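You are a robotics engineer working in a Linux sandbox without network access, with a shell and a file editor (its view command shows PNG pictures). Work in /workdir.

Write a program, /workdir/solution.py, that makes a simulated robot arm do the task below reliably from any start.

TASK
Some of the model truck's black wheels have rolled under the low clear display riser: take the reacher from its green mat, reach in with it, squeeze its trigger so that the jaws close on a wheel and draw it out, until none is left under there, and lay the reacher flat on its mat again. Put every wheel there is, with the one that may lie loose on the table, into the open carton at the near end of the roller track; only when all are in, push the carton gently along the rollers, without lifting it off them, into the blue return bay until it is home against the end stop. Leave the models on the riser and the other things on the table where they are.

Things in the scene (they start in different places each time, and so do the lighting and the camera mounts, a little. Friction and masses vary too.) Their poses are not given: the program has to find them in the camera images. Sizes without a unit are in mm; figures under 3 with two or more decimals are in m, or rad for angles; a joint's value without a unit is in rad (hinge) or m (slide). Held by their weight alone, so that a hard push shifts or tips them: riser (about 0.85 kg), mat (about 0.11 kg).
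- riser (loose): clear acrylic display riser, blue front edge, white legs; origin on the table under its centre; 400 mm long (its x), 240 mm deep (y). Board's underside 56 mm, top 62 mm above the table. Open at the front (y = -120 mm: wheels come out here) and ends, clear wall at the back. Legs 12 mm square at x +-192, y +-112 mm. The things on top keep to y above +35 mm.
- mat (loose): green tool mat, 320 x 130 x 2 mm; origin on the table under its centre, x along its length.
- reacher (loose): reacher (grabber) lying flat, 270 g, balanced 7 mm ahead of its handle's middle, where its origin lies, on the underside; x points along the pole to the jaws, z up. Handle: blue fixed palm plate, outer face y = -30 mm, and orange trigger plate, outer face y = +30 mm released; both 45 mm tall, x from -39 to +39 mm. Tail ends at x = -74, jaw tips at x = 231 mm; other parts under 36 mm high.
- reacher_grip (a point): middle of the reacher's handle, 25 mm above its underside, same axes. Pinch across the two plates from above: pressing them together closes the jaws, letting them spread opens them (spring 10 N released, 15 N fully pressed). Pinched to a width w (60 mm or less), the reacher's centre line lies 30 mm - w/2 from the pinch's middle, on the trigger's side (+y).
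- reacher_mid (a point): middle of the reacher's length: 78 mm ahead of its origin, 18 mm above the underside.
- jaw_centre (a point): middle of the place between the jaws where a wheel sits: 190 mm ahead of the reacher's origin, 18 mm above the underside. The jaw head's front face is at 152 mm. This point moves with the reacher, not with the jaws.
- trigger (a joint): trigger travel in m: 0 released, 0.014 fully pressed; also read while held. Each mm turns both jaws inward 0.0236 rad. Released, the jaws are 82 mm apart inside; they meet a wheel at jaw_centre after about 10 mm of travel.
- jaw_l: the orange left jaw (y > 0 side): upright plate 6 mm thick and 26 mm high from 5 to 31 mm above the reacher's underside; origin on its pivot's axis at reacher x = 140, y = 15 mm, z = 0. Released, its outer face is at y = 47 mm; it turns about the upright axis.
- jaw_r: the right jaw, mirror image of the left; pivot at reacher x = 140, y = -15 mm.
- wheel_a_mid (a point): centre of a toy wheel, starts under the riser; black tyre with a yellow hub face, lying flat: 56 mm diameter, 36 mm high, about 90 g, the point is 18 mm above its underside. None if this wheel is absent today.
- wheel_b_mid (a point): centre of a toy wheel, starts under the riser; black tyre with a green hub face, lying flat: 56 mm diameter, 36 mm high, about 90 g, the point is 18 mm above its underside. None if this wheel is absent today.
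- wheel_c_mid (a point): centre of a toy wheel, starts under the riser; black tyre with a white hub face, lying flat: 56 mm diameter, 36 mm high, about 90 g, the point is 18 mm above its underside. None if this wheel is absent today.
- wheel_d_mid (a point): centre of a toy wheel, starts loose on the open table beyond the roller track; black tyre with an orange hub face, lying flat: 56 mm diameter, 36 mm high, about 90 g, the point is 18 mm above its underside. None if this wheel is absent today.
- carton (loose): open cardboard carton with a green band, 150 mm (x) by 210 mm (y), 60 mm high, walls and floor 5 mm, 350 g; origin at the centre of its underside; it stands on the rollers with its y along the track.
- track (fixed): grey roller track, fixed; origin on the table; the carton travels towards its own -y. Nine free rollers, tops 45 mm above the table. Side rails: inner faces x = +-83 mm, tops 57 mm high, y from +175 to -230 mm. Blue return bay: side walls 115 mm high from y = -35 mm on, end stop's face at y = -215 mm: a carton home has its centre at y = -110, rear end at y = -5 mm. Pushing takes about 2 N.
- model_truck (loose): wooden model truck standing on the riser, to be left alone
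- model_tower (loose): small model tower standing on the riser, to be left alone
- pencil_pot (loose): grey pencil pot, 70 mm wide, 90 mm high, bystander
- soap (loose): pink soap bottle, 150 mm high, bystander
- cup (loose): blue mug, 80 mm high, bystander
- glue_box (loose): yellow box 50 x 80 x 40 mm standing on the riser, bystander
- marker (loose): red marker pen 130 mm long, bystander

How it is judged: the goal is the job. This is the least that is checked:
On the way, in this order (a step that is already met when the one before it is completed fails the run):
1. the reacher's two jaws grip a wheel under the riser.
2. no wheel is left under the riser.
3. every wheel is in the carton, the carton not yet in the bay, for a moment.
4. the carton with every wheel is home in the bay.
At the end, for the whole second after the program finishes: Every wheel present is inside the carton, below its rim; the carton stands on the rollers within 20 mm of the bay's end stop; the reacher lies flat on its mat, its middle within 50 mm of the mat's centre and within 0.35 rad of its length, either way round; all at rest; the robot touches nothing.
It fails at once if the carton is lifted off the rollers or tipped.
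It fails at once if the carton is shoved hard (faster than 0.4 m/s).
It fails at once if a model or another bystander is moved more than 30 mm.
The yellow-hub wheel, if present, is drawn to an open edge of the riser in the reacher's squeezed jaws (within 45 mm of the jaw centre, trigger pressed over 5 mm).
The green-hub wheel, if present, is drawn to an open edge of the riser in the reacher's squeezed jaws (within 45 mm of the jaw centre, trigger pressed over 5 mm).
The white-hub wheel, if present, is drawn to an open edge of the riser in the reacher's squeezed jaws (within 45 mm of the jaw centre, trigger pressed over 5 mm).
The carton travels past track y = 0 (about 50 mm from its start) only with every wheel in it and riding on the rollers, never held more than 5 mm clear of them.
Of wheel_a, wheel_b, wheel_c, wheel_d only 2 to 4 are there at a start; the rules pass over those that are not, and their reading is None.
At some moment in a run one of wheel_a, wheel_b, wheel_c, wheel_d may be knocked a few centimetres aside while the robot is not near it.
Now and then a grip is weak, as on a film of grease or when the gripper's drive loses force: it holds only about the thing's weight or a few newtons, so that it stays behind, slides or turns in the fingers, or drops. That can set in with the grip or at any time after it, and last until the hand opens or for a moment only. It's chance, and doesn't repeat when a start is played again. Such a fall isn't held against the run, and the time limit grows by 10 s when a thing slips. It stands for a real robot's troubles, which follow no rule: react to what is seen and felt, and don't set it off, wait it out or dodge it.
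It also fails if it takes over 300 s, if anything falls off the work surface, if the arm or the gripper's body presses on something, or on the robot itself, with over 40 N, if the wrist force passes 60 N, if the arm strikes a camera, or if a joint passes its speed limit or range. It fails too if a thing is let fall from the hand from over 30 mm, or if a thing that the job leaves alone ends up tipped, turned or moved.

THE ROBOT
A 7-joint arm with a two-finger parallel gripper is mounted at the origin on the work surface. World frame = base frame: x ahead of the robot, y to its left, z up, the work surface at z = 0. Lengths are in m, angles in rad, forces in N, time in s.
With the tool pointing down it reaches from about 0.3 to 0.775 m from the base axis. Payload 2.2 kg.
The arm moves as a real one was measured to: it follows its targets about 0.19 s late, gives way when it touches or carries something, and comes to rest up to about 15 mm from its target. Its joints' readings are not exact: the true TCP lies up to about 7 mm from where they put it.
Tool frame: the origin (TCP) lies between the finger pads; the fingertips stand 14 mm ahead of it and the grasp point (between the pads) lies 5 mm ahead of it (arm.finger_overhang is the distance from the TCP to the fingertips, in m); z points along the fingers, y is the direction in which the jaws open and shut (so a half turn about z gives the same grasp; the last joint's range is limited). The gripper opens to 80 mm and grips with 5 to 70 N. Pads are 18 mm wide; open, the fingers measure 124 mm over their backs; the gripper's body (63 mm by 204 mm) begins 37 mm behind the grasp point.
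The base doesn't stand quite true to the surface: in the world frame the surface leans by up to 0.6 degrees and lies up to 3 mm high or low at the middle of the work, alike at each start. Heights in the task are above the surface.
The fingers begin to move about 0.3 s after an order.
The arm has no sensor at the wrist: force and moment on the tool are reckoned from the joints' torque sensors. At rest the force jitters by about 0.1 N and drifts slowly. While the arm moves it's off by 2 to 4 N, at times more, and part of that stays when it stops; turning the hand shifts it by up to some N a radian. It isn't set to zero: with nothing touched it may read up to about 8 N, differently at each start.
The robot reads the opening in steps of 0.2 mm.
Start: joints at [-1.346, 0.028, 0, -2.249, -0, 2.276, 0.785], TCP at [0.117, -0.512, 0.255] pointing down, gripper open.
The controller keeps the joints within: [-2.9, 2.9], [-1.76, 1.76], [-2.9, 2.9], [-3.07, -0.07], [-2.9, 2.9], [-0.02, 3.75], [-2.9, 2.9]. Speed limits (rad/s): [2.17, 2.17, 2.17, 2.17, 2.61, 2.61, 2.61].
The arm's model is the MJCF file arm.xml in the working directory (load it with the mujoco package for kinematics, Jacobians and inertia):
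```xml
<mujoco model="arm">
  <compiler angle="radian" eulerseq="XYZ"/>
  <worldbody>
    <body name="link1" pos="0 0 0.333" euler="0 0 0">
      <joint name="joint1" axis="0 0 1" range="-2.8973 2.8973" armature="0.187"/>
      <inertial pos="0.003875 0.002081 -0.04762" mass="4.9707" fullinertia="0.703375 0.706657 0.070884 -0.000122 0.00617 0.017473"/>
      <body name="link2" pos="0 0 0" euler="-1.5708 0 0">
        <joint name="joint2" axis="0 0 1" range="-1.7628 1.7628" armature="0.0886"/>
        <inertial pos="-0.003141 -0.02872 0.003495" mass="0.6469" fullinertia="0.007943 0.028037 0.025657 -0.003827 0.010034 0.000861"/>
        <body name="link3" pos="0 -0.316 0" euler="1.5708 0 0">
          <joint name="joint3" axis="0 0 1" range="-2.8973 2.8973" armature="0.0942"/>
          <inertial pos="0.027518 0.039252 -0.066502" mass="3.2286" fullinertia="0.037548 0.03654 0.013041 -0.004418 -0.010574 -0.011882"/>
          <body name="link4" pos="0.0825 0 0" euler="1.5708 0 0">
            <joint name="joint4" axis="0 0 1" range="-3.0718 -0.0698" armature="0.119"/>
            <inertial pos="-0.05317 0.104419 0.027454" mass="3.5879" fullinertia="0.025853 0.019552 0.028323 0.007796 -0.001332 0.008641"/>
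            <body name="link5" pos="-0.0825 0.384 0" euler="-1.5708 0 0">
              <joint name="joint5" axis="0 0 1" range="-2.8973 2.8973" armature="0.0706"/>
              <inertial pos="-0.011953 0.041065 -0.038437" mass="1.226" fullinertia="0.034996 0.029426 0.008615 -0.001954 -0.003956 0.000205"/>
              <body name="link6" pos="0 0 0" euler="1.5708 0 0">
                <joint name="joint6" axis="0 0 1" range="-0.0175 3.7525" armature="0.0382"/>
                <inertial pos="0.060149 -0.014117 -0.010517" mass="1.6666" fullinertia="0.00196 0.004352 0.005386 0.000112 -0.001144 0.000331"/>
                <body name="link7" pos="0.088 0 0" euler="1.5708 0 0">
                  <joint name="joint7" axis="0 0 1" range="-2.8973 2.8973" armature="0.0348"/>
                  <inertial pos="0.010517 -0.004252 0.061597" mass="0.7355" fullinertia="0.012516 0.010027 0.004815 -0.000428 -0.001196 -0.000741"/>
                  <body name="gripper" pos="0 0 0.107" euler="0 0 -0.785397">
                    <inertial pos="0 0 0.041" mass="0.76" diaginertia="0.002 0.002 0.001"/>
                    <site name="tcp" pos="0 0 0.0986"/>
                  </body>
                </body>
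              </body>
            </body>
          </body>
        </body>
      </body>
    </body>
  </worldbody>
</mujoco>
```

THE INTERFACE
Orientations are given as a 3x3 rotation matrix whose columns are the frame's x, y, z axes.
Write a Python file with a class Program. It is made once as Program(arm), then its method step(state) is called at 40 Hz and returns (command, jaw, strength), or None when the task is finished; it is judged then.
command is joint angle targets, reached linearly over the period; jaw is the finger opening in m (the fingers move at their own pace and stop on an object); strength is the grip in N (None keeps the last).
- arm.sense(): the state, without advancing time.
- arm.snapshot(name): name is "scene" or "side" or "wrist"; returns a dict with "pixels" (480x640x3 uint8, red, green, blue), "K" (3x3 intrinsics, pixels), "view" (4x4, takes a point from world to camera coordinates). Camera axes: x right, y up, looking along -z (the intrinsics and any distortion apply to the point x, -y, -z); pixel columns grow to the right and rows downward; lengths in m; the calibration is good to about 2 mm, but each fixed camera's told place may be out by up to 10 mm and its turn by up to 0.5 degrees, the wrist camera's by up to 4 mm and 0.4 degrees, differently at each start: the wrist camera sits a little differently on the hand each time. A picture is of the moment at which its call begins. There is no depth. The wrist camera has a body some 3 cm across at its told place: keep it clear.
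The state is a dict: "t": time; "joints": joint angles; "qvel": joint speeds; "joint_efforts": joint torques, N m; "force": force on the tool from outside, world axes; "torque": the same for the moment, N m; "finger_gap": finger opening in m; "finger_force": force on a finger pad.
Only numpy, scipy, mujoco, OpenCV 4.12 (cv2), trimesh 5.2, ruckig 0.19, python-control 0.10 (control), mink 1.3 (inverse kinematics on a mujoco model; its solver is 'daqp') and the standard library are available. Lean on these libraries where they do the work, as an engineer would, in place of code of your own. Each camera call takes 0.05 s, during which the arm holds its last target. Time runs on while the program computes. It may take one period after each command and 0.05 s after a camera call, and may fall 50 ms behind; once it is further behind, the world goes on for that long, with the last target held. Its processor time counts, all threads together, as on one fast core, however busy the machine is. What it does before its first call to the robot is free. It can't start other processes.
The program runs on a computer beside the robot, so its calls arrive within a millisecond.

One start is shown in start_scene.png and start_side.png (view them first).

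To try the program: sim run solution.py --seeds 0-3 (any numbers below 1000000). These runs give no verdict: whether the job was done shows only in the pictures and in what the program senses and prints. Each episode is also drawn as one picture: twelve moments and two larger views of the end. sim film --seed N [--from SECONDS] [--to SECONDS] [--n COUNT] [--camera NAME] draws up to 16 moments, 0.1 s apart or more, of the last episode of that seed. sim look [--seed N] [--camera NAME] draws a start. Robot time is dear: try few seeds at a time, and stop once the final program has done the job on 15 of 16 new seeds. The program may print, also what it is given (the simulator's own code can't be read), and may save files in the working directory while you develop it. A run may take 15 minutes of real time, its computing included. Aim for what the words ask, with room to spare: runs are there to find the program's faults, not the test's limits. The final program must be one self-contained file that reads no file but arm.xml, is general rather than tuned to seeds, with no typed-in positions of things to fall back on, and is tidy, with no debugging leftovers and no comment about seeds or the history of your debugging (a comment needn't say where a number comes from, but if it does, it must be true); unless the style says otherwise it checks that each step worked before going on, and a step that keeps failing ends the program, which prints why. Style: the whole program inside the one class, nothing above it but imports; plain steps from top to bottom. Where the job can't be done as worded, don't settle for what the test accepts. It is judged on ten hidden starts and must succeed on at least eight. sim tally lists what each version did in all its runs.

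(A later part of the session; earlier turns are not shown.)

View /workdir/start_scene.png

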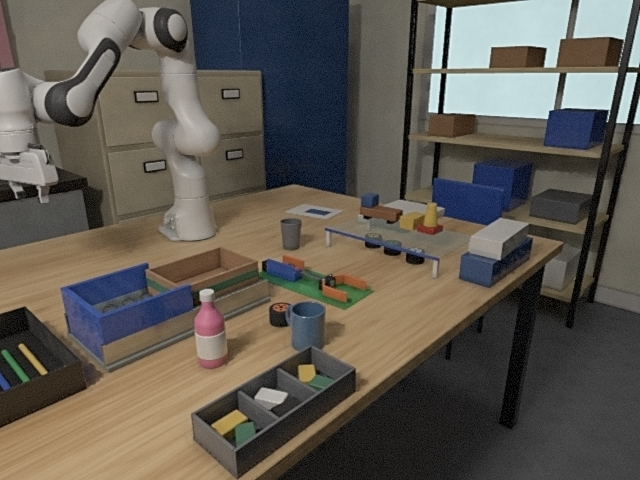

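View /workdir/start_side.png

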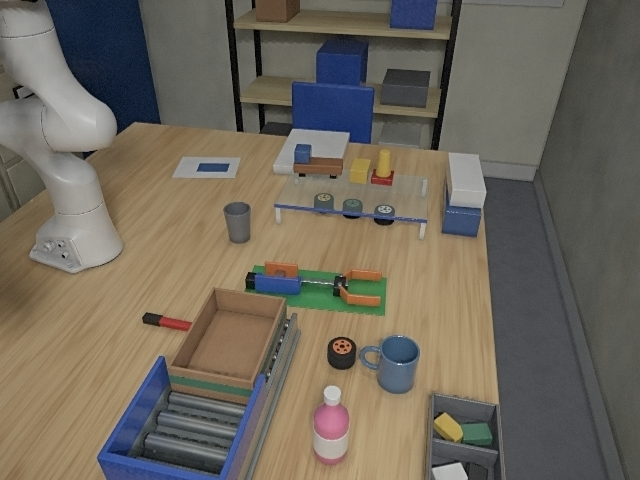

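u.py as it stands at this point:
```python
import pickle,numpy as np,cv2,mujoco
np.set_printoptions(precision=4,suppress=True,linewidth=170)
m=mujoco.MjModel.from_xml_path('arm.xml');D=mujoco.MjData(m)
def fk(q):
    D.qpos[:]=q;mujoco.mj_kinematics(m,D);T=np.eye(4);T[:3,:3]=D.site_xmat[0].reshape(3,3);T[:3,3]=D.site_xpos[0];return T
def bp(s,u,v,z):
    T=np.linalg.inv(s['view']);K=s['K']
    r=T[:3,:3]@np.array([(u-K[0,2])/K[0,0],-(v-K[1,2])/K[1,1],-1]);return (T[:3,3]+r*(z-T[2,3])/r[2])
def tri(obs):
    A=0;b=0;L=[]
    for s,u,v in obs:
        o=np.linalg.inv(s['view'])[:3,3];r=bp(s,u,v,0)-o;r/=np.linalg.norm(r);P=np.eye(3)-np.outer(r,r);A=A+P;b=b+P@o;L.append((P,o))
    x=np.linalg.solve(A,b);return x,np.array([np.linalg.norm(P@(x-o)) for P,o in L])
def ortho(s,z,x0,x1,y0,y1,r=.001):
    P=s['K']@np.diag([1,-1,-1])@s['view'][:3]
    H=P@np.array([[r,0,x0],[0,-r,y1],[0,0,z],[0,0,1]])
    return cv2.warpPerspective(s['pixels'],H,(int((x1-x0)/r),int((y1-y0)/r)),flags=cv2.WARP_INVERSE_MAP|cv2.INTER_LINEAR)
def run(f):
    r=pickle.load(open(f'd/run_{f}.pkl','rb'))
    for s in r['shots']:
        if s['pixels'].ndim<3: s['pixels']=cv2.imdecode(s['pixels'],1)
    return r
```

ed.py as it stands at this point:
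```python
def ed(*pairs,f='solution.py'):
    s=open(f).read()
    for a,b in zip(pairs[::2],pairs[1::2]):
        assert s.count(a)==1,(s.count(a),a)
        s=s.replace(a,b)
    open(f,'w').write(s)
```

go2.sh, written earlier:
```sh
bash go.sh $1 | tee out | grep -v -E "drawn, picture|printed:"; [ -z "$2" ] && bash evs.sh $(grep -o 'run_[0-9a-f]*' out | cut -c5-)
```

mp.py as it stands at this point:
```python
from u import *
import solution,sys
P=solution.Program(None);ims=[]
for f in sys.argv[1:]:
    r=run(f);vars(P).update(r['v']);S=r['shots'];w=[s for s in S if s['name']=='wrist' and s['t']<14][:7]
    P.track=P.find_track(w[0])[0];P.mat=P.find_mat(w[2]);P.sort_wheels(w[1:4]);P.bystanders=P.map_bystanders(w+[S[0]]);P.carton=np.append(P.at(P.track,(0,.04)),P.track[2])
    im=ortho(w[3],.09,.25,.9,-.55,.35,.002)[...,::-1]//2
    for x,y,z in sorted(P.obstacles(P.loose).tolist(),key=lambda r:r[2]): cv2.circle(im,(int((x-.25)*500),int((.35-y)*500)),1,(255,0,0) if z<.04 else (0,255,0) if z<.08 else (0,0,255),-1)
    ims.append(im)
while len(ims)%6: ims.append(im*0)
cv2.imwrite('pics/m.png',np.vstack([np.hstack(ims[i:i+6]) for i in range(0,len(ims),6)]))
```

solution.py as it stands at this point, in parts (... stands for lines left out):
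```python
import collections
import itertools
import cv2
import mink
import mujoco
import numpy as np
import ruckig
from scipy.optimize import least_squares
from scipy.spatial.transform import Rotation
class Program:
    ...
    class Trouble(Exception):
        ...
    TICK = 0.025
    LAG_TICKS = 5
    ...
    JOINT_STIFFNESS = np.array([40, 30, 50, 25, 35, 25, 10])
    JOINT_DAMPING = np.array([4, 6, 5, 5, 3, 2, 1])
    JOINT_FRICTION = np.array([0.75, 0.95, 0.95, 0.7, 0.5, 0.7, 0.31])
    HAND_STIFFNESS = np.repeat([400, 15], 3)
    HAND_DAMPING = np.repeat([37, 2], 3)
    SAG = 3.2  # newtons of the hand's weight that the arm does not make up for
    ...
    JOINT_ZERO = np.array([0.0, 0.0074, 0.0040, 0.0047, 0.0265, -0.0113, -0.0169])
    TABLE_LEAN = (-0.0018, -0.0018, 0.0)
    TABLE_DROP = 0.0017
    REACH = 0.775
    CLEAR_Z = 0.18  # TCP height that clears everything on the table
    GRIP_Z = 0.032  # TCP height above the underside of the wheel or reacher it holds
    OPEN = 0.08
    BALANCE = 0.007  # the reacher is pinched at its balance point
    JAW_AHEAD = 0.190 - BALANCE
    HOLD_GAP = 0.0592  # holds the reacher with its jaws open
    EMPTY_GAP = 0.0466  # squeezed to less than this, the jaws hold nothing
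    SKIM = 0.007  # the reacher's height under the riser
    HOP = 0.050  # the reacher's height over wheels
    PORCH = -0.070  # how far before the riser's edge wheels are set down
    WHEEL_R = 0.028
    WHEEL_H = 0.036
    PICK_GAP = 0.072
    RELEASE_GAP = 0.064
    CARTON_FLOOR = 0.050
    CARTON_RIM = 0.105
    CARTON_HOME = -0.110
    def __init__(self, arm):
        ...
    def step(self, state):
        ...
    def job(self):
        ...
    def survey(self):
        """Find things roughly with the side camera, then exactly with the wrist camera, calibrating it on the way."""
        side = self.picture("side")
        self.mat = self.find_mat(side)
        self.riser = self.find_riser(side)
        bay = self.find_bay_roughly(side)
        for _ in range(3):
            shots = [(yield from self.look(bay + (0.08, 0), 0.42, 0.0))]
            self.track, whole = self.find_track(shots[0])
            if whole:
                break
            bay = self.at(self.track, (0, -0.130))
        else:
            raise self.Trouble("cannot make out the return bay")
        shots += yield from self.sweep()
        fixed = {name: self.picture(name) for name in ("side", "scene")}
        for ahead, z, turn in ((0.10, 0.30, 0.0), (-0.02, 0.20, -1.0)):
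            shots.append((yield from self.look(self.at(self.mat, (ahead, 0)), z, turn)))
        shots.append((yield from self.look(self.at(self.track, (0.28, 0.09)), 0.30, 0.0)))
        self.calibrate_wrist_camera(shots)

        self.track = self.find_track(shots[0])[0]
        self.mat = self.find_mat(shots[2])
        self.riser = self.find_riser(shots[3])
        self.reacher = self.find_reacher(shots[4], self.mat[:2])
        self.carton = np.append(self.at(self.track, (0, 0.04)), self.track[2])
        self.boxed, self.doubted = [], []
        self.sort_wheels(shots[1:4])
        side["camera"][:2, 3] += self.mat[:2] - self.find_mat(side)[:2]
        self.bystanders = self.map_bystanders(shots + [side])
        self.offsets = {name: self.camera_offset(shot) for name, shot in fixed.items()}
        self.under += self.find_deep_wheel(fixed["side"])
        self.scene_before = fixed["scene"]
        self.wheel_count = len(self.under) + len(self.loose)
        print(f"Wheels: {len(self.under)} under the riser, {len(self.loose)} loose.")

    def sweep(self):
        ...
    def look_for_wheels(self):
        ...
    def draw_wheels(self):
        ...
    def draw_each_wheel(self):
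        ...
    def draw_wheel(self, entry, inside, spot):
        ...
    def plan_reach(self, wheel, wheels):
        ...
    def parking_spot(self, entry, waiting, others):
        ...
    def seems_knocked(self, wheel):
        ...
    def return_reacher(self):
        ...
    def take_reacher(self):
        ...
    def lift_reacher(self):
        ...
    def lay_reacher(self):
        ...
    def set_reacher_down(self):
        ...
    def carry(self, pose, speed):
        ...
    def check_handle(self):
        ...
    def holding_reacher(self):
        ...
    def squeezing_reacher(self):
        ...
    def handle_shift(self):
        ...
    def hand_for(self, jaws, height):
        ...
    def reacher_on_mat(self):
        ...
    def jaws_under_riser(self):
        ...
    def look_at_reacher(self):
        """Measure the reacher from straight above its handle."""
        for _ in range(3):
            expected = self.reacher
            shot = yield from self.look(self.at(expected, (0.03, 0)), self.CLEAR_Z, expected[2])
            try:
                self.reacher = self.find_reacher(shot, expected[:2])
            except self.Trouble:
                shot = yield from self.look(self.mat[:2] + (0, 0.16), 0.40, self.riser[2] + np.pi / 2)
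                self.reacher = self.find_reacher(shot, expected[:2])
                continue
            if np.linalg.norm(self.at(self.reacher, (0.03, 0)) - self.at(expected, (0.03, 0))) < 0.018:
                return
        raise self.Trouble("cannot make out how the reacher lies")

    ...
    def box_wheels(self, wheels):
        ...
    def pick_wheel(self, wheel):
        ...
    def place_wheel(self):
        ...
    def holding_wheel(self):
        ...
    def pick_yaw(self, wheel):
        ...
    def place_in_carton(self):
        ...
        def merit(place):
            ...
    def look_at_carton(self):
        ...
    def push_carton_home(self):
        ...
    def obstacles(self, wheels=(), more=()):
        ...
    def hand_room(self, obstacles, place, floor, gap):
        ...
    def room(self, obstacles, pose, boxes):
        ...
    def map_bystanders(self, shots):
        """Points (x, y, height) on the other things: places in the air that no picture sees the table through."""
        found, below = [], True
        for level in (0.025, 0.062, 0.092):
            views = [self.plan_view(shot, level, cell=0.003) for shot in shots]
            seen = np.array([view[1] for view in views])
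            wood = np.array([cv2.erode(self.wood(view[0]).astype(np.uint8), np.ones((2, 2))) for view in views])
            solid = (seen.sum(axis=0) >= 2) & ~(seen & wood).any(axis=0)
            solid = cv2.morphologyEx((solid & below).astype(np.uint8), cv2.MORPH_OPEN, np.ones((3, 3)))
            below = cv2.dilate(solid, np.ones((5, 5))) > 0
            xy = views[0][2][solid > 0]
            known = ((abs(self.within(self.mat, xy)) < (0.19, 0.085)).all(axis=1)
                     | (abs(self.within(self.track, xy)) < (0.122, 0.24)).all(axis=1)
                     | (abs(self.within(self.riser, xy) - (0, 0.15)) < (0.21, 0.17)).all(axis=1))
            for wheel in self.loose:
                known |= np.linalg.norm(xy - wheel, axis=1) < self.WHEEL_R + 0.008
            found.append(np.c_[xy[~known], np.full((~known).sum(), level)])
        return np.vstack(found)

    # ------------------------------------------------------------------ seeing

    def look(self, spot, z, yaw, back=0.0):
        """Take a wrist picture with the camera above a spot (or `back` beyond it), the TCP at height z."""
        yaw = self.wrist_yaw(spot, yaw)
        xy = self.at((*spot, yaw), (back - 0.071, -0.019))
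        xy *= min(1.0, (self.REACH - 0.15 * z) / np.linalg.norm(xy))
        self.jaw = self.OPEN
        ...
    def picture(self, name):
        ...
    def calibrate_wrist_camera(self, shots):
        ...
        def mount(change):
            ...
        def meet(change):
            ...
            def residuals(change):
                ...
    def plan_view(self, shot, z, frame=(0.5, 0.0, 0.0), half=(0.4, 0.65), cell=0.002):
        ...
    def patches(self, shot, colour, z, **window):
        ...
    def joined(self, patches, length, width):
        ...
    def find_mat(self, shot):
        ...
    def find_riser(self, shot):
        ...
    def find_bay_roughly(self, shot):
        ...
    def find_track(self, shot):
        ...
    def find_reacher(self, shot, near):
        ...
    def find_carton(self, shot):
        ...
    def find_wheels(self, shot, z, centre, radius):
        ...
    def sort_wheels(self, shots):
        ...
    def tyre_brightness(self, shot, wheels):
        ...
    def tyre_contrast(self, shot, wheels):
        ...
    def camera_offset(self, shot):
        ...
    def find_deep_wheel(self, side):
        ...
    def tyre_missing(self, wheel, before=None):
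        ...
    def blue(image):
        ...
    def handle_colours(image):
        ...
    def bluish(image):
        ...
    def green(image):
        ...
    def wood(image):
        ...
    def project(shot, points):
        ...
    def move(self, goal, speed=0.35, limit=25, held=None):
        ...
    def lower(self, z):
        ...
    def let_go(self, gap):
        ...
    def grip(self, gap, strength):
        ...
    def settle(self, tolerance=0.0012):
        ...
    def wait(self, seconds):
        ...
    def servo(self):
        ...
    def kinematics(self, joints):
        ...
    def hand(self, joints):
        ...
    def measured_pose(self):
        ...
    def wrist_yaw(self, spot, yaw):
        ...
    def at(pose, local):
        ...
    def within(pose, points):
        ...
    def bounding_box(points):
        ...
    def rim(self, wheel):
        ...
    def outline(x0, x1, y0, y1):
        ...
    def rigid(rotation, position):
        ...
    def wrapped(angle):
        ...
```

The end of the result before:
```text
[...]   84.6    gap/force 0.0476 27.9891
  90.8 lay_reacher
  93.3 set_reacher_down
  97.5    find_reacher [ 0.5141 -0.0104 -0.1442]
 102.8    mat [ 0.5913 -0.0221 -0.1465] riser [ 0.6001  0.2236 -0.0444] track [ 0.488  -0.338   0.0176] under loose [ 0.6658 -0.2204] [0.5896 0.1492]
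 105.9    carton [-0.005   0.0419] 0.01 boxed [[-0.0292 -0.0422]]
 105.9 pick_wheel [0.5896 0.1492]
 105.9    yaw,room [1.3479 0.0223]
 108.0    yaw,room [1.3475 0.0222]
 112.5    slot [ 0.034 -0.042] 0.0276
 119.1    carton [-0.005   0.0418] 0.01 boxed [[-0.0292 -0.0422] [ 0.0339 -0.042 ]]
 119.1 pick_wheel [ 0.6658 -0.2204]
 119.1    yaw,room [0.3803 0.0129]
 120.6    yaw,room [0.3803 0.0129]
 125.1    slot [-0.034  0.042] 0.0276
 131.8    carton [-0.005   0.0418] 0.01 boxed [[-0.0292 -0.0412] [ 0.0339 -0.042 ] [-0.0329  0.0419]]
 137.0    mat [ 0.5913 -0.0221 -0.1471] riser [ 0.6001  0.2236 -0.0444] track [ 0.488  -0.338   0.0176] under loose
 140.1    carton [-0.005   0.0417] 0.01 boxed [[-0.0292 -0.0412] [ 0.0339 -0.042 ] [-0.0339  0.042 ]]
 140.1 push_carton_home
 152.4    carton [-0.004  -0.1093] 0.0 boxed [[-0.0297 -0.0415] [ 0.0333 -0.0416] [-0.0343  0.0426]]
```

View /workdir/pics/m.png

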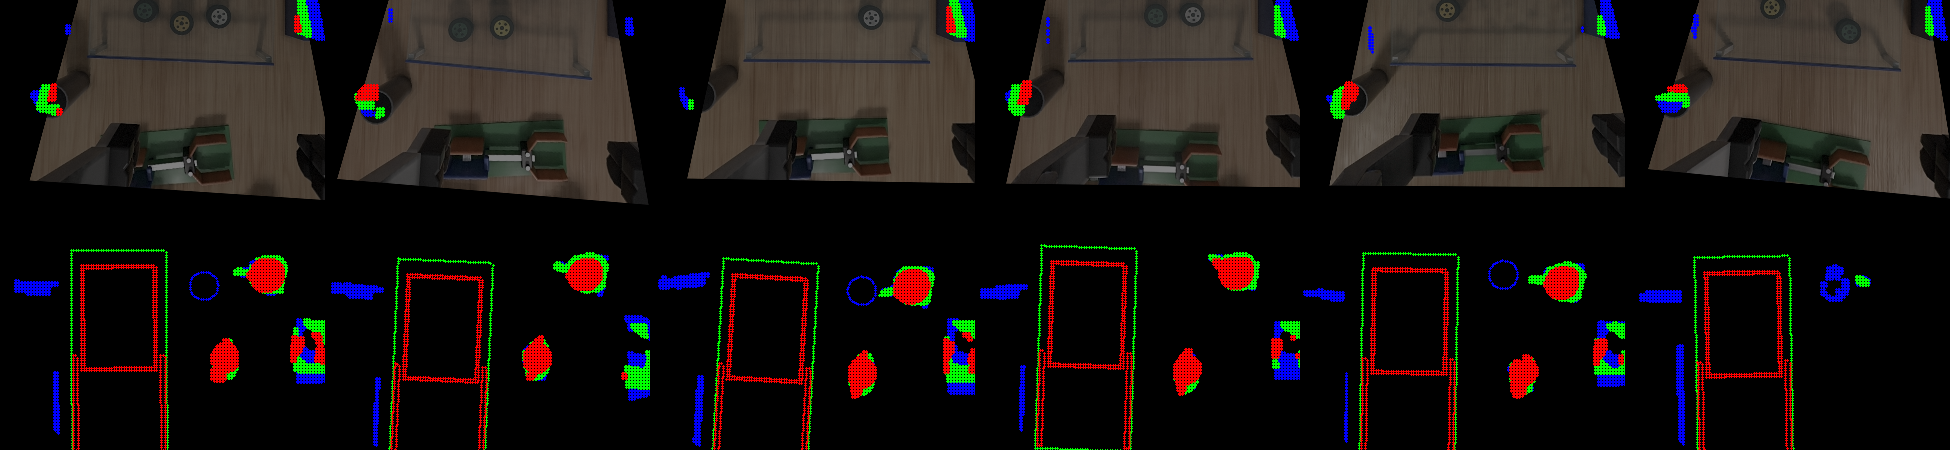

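```bash
cd /workdir; cat > t.py <<'E'
from u import *
import solution
P=solution.Program(None);rows=[]
for f in '317b2f29 eb7fc5ce 2d978e7e 6796c240 4dd6cbad'.split():
    r=run(f);vars(P).update(r['v']);S=r['shots'];w=[s for s in S if s['name']=='wrist'][:7]+[S[0]];ims=[]
    for s in w:
        im,seen,xy=P.plan_view(s,.062,cell=.003);wd=P.wood(im);a=im[...,::-1].copy();a[~seen]=0;b=a.copy();b[wd&seen]=(0,255,0)
        ims+=[cv2.resize(x[240:300,55:115][::-1],None,fx=2,fy=2) for x in(a,b)]
    rows.append(np.hstack(ims))
cv2.imwrite('pics/m.png',np.vstack(rows))
E
python t.py
```

View /workdir/pics/m.png

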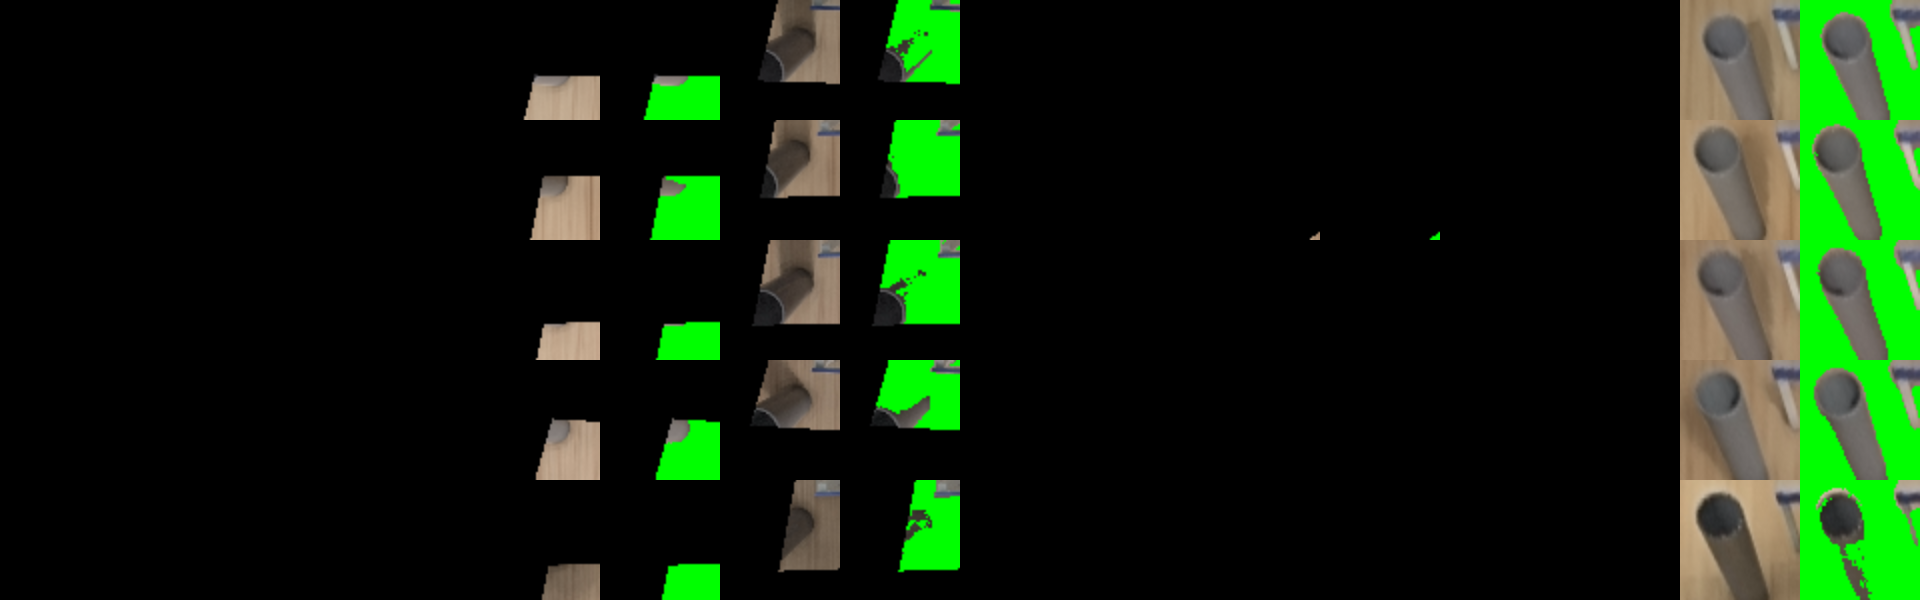

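```bash
cd /workdir; python - <<'E'
from ed import ed
ed('''            wood = np.array([cv2.erode(self.wood(view[0]).astype(np.uint8), np.ones((2, 2))) for view in views])
            solid = (seen.sum(axis=0) >= 2) & ~(seen & wood).any(axis=0)
''','''            table = np.array([self.bare_table(image, visible) for image, visible, _ in views])
            solid = (seen.sum(axis=0) >= 2) & ~table.any(axis=0)
''',
'''    # ------------------------------------------------------------------ seeing
''','''    def bare_table(self, image, seen):
        """Wood in good light; shiny things mirror the wood, but darkly."""
        red = image[..., 0] * seen
        table = seen & self.wood(image) & (red > 0.66 * cv2.dilate(cv2.medianBlur(red, 7), np.ones((31, 31))))
        return cv2.erode(table.astype(np.uint8), np.ones((2, 2)))

    # ------------------------------------------------------------------ seeing
''',
'''        for ahead, z, turn in ((0.10, 0.30, 0.0), (-0.02, 0.20, -1.0)):
            shots.append((yield from self.look(self.at(self.mat, (ahead, 0)), z, turn)))
        shots.append((yield from self.look(self.at(self.track, (0.28, 0.09)), 0.30, 0.0)))
''','''        for spot, z, yaw in ((self.at(self.riser, (-0.19, -0.05)), 0.32, 0.3),
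                             (self.at(self.mat, (-0.02, 0)), 0.20, -1.0),
                             (self.at(self.mat, (0.10, 0)), 0.30, 0.0),
                             (self.at(self.track, (0.28, 0.09)), 0.30, 0.0)):
            shots.append((yield from self.look(spot, z, yaw)))
''',"self.find_reacher(shots[4], self.mat[:2])","self.find_reacher(shots[5], self.mat[:2])",
"self.at(expected, (0.03, 0))) < 0.018","self.at(expected, (0.03, 0))) < 0.02")
E
sed -i "s/s\['t'\]<14\]\[:7\]/s['t']<17][:8]/" mp.py
bash go2.sh 7-10;python mp.py $(grep -o 'run_[0-9a-f]*' out | cut -c5-) 4dd6cbad eb7fc5ce
```

View /workdir/pics/m.png

```text
seed 7: ran (177.12 s, 6.02 s of it while the program computed)
  peaks (forces smoothed over 0.04 s; joint_speed as a share of its limit): {'wrist_N': 8.39, 'joint_speed': 0.74}
    Wheels: 3 under the riser, 1 loose.
    43 s, drawing the wheels out: the wheel drawn out last has moved
    Done at 175 s: 4 wheels in the carton, carton home.
    d/run_2d96bbcd.pkl
seed 8: ran (99.06 s, 4.08 s of it while the program computed)
  peaks (forces smoothed over 0.04 s; joint_speed as a share of its limit): {'wrist_N': 8.67, 'joint_speed': 0.64}
    Wheels: 1 under the riser, 1 loose.
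    Done at 97 s: 2 wheels in the carton, carton home.
    d/run_a643a7e7.pkl
seed 9: ran (125.17 s, 4.37 s of it while the program computed)
  peaks (forces smoothed over 0.04 s; joint_speed as a share of its limit): {'wrist_N': 8.72, 'joint_speed': 0.7}
    Wheels: 2 under the riser, 1 loose.
    Done at 124 s: 3 wheels in the carton, carton home.
    d/run_ba7e4c07.pkl
seed 10: ran (165.24 s, 5.64 s of it while the program computed)
  peaks (forces smoothed over 0.04 s; joint_speed as a share of its limit): {'wrist_N': 15.53, 'joint_speed': 0.62}
    Wheels: 2 under the riser, 1 loose.
    35 s, drawing the wheels out: the wheel has moved since it was seen
    108 s, boxing the wheels: the grip gave way
    Done at 163 s: 3 wheels in the carton, carton home.
    d/run_384192dd.pkl
4 run
== 2d96bbcd
   0.0 survey
  14.7    find_reacher [ 0.5183  0.0107 -0.1373]
  14.7    mat [ 0.5983 -0.0026 -0.1049] riser [0.6119 0.2269 0.0529] track [ 0.4861 -0.3284 -0.0125] under [-0.0081  0.0864] [-0.0877  0.0957] [0.0949 0.102 ] loose [ 0.6519 -0.1972]
  14.7 take_reacher
  18.8    find_reacher [ 0.5176  0.0107 -0.1326]
  23.4    plan [0.0949 0.102 ] 0.0 0.0103
  23.4    plan [-0.0021  0.0864] 0.0 0.0107
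  23.4    plan [-0.0907  0.0952] 0.15 0.0054
  27.2    tyre under 0.0
  27.2 draw_wheel [0.7104 0.1621 1.6237] [0.7013 0.3338 1.6237] [0.7305 0.1631 1.6237]
  30.2    gap/force 0.0476 27.9865
  35.3    plan [-0.0021  0.0864] 0.0 0.0107
  35.3    plan [-0.0907  0.0952] 0.15 0.0054
  36.5    tyre parked 1.0
  36.5 lay_reacher
  39.1 set_reacher_down
  43.3    find_reacher [ 0.5207  0.0058 -0.1062]
  48.6    mat [ 0.5983 -0.0025 -0.1052] riser [0.6119 0.2269 0.0529] track [ 0.4861 -0.3284 -0.0125] under [-0.0075  0.0865] [-0.0881  0.0957] loose [ 0.6521 -0.1974] [0.6776 0.133 ]
  51.8    carton [0.    0.039] 0.0 boxed []
  51.8 pick_wheel [0.6776 0.133 ]
  51.8    yaw,room [-1.1062  0.0214]
  54.0    yaw,room [-1.1062  0.0214]
  58.5    slot [-0.034 -0.042] -0.0125
  65.2    carton [0.    0.039] 0.0 boxed [[-0.0345 -0.0424]]
  70.5    mat [ 0.5982 -0.0026 -0.1062] riser [0.6119 0.2269 0.0529] track [ 0.4861 -0.3284 -0.0125] under [-0.0076  0.0867] [-0.0883  0.0959] loose [ 0.6525 -0.1971]
  70.5 take_reacher
  73.3    find_reacher [ 0.5206  0.0058 -0.1062]
  77.7    plan [-0.0046  0.0867] 0.0 0.0087
  77.7    plan [-0.0912  0.0955] 0.15 0.0064
  81.5    tyre under 0.0
  81.5 draw_wheel [0.611  0.1568 1.6237] [0.6027 0.3132 1.6237] [0.7155 0.1623 1.6237]
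  84.3    gap/force 0.0476 27.994
  90.1    plan [-0.0883  0.0959] 0.15 0.0116
  91.4    tyre parked 0.0286
  92.7    tyre under 0.0
  92.7 draw_wheel [0.5526 0.1537 1.7737] [0.5187 0.3181 1.7737] [0.6156 0.157  1.6237]
  95.6    gap/force 0.0476 27.9929
 100.8 lay_reacher
 103.3 set_reacher_down
 107.5    find_reacher [ 0.5207  0.0058 -0.1083]
 112.8    mat [ 0.5981 -0.0027 -0.1067] riser [0.6119 0.2269 0.0529] track [ 0.4861 -0.3284 -0.0125] under loose [ 0.6521 -0.1974] [0.6099 0.1508] [0.7099 0.1568]
 115.9    carton [0.    0.039] 0.0 boxed [[-0.0345 -0.0424]]
 115.9 pick_wheel [0.7099 0.1568]
 115.9    yaw,room [-1.4826  0.0202]
 118.2    yaw,room [-1.4823  0.0193]
 122.7    slot [ 0.034 -0.042] -0.0125
 129.3    carton [0.    0.039] 0.0 boxed [[ 0.0335 -0.0426] [-0.0345 -0.0424]]
 129.3 pick_wheel [0.6099 0.1508]
 129.3    yaw,room [-1.3076  0.0201]
 131.6    yaw,room [-1.3076  0.0201]
 136.1    slot [-0.034  0.042] -0.0125
 142.4    carton [0.    0.039] 0.0 boxed [[ 0.0335 -0.0426] [-0.0345 -0.0424] [-0.0345  0.0416]]
 142.4 pick_wheel [ 0.6521 -0.1974]
 142.4    yaw,room [ 9.06e-01 -1.00e-04]
 144.2    yaw,room [ 9.06e-01 -1.00e-04]
 148.7    slot [0.034 0.042] -0.0125
 154.8    carton [0.    0.039] 0.0 boxed [[ 0.0335 -0.0426] [-0.0345 -0.0424] [-0.0345  0.0416] [ 0.0345  0.0424]]
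 160.1    mat [ 0.5981 -0.0027 -0.1067] riser [0.6119 0.2269 0.0529] track [ 0.4861 -0.3284 -0.0125] under loose
 163.2    carton [0.    0.039] 0.0 boxed [[ 0.0335 -0.0426] [-0.0345 -0.0424] [-0.0345  0.0416] [ 0.0345  0.0424]]
 163.2 push_carton_home
 175.3    carton [ 0.     -0.1088] 0.0 boxed [[ 0.0335 -0.0416] [-0.0345 -0.0414] [ 0.0345  0.0424] [-0.0345  0.0426]]
== a643a7e7
   0.0 survey
  14.6    find_reacher [ 0.5156 -0.0099  0.0246]
  14.6    mat [ 0.5849 -0.0039  0.0675] riser [0.6    0.2358 0.0326] track [ 0.4843 -0.3318 -0.0179] under [-0.0049  0.0825] loose [ 0.653  -0.1977]
  14.6 take_reacher
  18.5    find_reacher [ 0.5151 -0.01    0.025 ]
  23.1    plan [-0.0049  0.0825] 0.0 0.056
  26.7    tyre under 0.0
  26.7 draw_wheel [0.5974 0.1657 1.6034] [0.5924 0.3181 1.6034] [0.6023 0.1659 1.6034]
  29.4    gap/force 0.0476 27.9894
  34.1 lay_reacher
  36.4 set_reacher_down
  40.5    find_reacher [ 0.5074 -0.0091  0.0683]
  45.8    mat [ 0.5851 -0.0038  0.0677] riser [0.6    0.2358 0.0326] track [ 0.4843 -0.3318 -0.0179] under loose [ 0.6589 -0.1276] [0.5954 0.1599]
  49.0    carton [0.001 0.044] 0.0 boxed []
  49.0 pick_wheel [0.5954 0.1599]
  49.0    yaw,room [-1.3377  0.0209]
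  51.4    yaw,room [-1.3861  0.025 ]
  55.9    slot [-0.034 -0.042] -0.0179
  63.3    carton [0.001 0.044] 0.0 boxed [[-0.0342 -0.0426]]
  63.3 pick_wheel [ 0.6589 -0.1276]
  63.3    yaw,room [1.5587 0.0193]
  65.6    yaw,room [1.5587 0.0193]
  70.1    slot [ 0.034 -0.042] -0.0179
  76.7    carton [0.001 0.044] 0.0 boxed [[-0.0342 -0.0426] [ 0.0347 -0.0414]]
  82.1    mat [ 0.5852 -0.0039  0.0681] riser [0.6    0.2358 0.0326] track [ 0.4843 -0.3318 -0.0179] under loose
  85.1    carton [0.001 0.044] 0.0 boxed [[-0.0342 -0.0426] [ 0.0347 -0.0414]]
  85.1 push_carton_home
  97.5    carton [ 0.001  -0.1083] 0.0 boxed [[-0.0342 -0.0436] [ 0.0347 -0.0414]]
== ba7e4c07
   0.0 survey
  14.6    find_reacher [ 0.4877 -0.0191  0.0161]
  14.6    mat [ 0.57   -0.0173  0.0159] riser [ 0.582   0.2193 -0.0152] track [ 0.4879 -0.3368 -0.0145] under [0.0057 0.0722] [-0.0795  0.081 ] loose [ 0.6607 -0.1762]
  14.6 take_reacher
  18.8    find_reacher [ 0.4864 -0.0195  0.0083]
  23.3    plan [0.0057 0.0722] 0.0 0.0101
  23.3    plan [-0.0795  0.081 ] 0.0 0.0102
  25.6    handle_shift 8.2462
  26.9    handle_shift 6.0
  26.9    tyre under 0.0
  26.9 draw_wheel [0.5866 0.1492 1.5556] [0.5888 0.2914 1.5556] [0.6809 0.1478 1.5556]
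  29.6    gap/force 0.0476 27.9849
  35.1    handle_shift 8.2462
  35.1    plan [-0.0795  0.081 ] 0.0 0.0205
  36.6    handle_shift 8.2462
  36.6    tyre parked 0.0667
  37.9    handle_shift 6.0
  37.9    tyre under 0.0
  37.9 draw_wheel [0.5015 0.1505 1.5556] [0.5038 0.3014 1.5556] [0.5809 0.1493 1.5556]
  40.7    gap/force 0.0476 27.9824
  45.0    handle_shift 6.0
  46.2    handle_shift 8.2462
  46.2 lay_reacher
  48.5 set_reacher_down
  52.6    find_reacher [ 0.4925 -0.0182  0.0244]
  57.8    mat [ 0.5701 -0.0172  0.0164] riser [ 0.582   0.2193 -0.0152] track [ 0.4879 -0.3368 -0.0145] under loose [ 0.6173 -0.1398] [0.5739 0.1444] [0.6739 0.1434]
  61.0    carton [-0.0001  0.053 ] 0.01 boxed []
  61.0 pick_wheel [0.5739 0.1444]
  61.0    yaw,room [-1.5534  0.02  ]
  63.4    yaw,room [-1.4514  0.0201]
  67.9    slot [-0.034 -0.042] -0.0045
  74.5    carton [-0.001  0.053] 0.01 boxed [[-0.0338 -0.0422]]
  74.5 pick_wheel [0.6739 0.1434]
  74.5    yaw,room [-1.3903  0.0202]
  76.7    yaw,room [1.36   0.0202]
  83.2    slot [ 0.034 -0.042] -0.0045
  89.8    carton [-0.001  0.053] 0.01 boxed [[-0.0338 -0.0422] [ 0.0332 -0.0419]]
  89.8 pick_wheel [ 0.6173 -0.1398]
  89.8    yaw,room [0.7773 0.0048]
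  91.5    yaw,room [0.7773 0.0048]
  96.0    slot [-0.034  0.042] -0.0045
 102.8    carton [0.    0.053] 0.01 boxed [[-0.0348 -0.0422] [ 0.0322 -0.0419] [-0.0342  0.0418]]
 108.1    mat [ 0.5701 -0.0173  0.0154] riser [ 0.582   0.2193 -0.0152] track [ 0.4879 -0.3368 -0.0145] under loose
 111.1    carton [0.    0.053] 0.01 boxed [[-0.0348 -0.0422] [ 0.0322 -0.0419] [-0.0342  0.0418]]
 111.1 push_carton_home
 123.5    carton [-0.001  -0.1076] -0.01 boxed [[-0.0329 -0.0438] [ 0.033  -0.0422] [-0.034   0.0412]]
== 384192dd
   0.0 survey
  14.8    find_reacher [ 4.894e-01 -3.000e-04 -1.761e-01]
  14.8    mat [ 0.5686 -0.0155 -0.1482] riser [ 0.58    0.2345 -0.0792] track [ 0.4873 -0.344  -0.0483] under [-0.0811  0.0975] [0.0872 0.1129] loose [ 0.6522 -0.1717]
  14.8 take_reacher
  18.9    find_reacher [ 4.884e-01  1.000e-04 -1.747e-01]
  23.5    plan [0.0872 0.1129] 0.0 0.0237
  23.5    plan [-0.0811  0.0975] 0.0 0.0157
  27.2    tyre under 0.8
  28.4 lay_reacher
  30.8 set_reacher_down
  35.0    find_reacher [ 0.4915 -0.0034 -0.1489]
  40.3    mat [ 0.5685 -0.0155 -0.1489] riser [ 0.58    0.2345 -0.0792] track [ 0.4873 -0.344  -0.0483] under [-0.0807  0.0979] [0.1312 0.1086] loose [ 0.6526 -0.1711]
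  40.3 take_reacher
  43.3    find_reacher [ 0.4915 -0.0035 -0.1489]
  47.8    plan [0.1312 0.1086] -0.05 0.0125
  47.8    plan [-0.0807  0.0979] 0.0 0.0162
  51.4    tyre under 0.0
  51.4 draw_wheel [0.6963 0.1551 1.4416] [0.7194 0.3324 1.4416] [0.6891 0.1556 1.4916]
  54.4    gap/force 0.0476 27.9938
  59.3    plan [-0.0807  0.0979] 0.0 0.0162
  60.9    tyre parked 0.019
  62.2    tyre under 0.0
  62.2 draw_wheel [0.4941 0.1711 1.4916] [0.5074 0.3384 1.4916] [0.5745 0.1647 1.4916]
  65.1    gap/force 0.0476 27.9934
  70.7 lay_reacher
  73.1 set_reacher_down
  77.3    find_reacher [ 0.4917 -0.0034 -0.1501]
  82.6    mat [ 0.5684 -0.0156 -0.1489] riser [ 0.58    0.2345 -0.0792] track [ 0.4873 -0.344  -0.0483] under loose [ 0.6525 -0.1719] [0.5683 0.1615] [0.6823 0.1515]
  85.8    carton [-0.0001  0.033 ] -0.01 boxed []
  85.8 pick_wheel [0.6823 0.1515]
  85.8    yaw,room [1.3185 0.0227]
  88.0    yaw,room [1.3188 0.0223]
  92.5    slot [-0.034 -0.042] -0.0583
  99.2    carton [0.    0.032] 0.0 boxed [[-0.0341 -0.0407]]
  99.2 pick_wheel [0.5683 0.1615]
  99.2    yaw,room [1.3269 0.0226]
 101.4    yaw,room [1.3269 0.0226]
 107.0    gap/force 0.072 0.5406
 113.3    mat [ 0.5685 -0.0155 -0.1489] riser [ 0.58    0.2345 -0.0792] track [ 0.4873 -0.344  -0.0483] under loose [ 0.6521 -0.1715] [0.5484 0.1653]
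 116.5    carton [0.    0.032] 0.0 boxed [[-0.0341 -0.0407]]
 116.5 pick_wheel [0.5484 0.1653]
 116.5    yaw,room [1.3429 0.0218]
 118.7    yaw,room [1.3434 0.0221]
 123.2    slot [ 0.034 -0.042] -0.0483
 130.2    carton [0.    0.032] 0.0 boxed [[ 0.0351 -0.0424] [-0.0341 -0.0407]]
 130.2 pick_wheel [ 0.6521 -0.1715]
 130.2    yaw,room [ 0.5428 -0.005 ]
 131.8    yaw,room [ 0.5428 -0.005 ]
 136.2    slot [-0.034  0.042] -0.0483
 143.0    carton [0.    0.032] 0.0 boxed [[ 0.0341 -0.0424] [-0.0341 -0.0407] [-0.0331  0.0425]]
 148.3    mat [ 0.5685 -0.0155 -0.1471] riser [ 0.58    0.2345 -0.0792] track [ 0.4873 -0.344  -0.0483] under loose
 151.4    carton [0.    0.032] 0.0 boxed [[ 0.0341 -0.0424] [-0.0341 -0.0407] [-0.0331  0.0425]]
 151.4 push_carton_home
 163.5    carton [ 0.     -0.1089] 0.0 boxed [[ 0.034  -0.0414] [-0.0341 -0.0397] [-0.0341  0.0424]]
```

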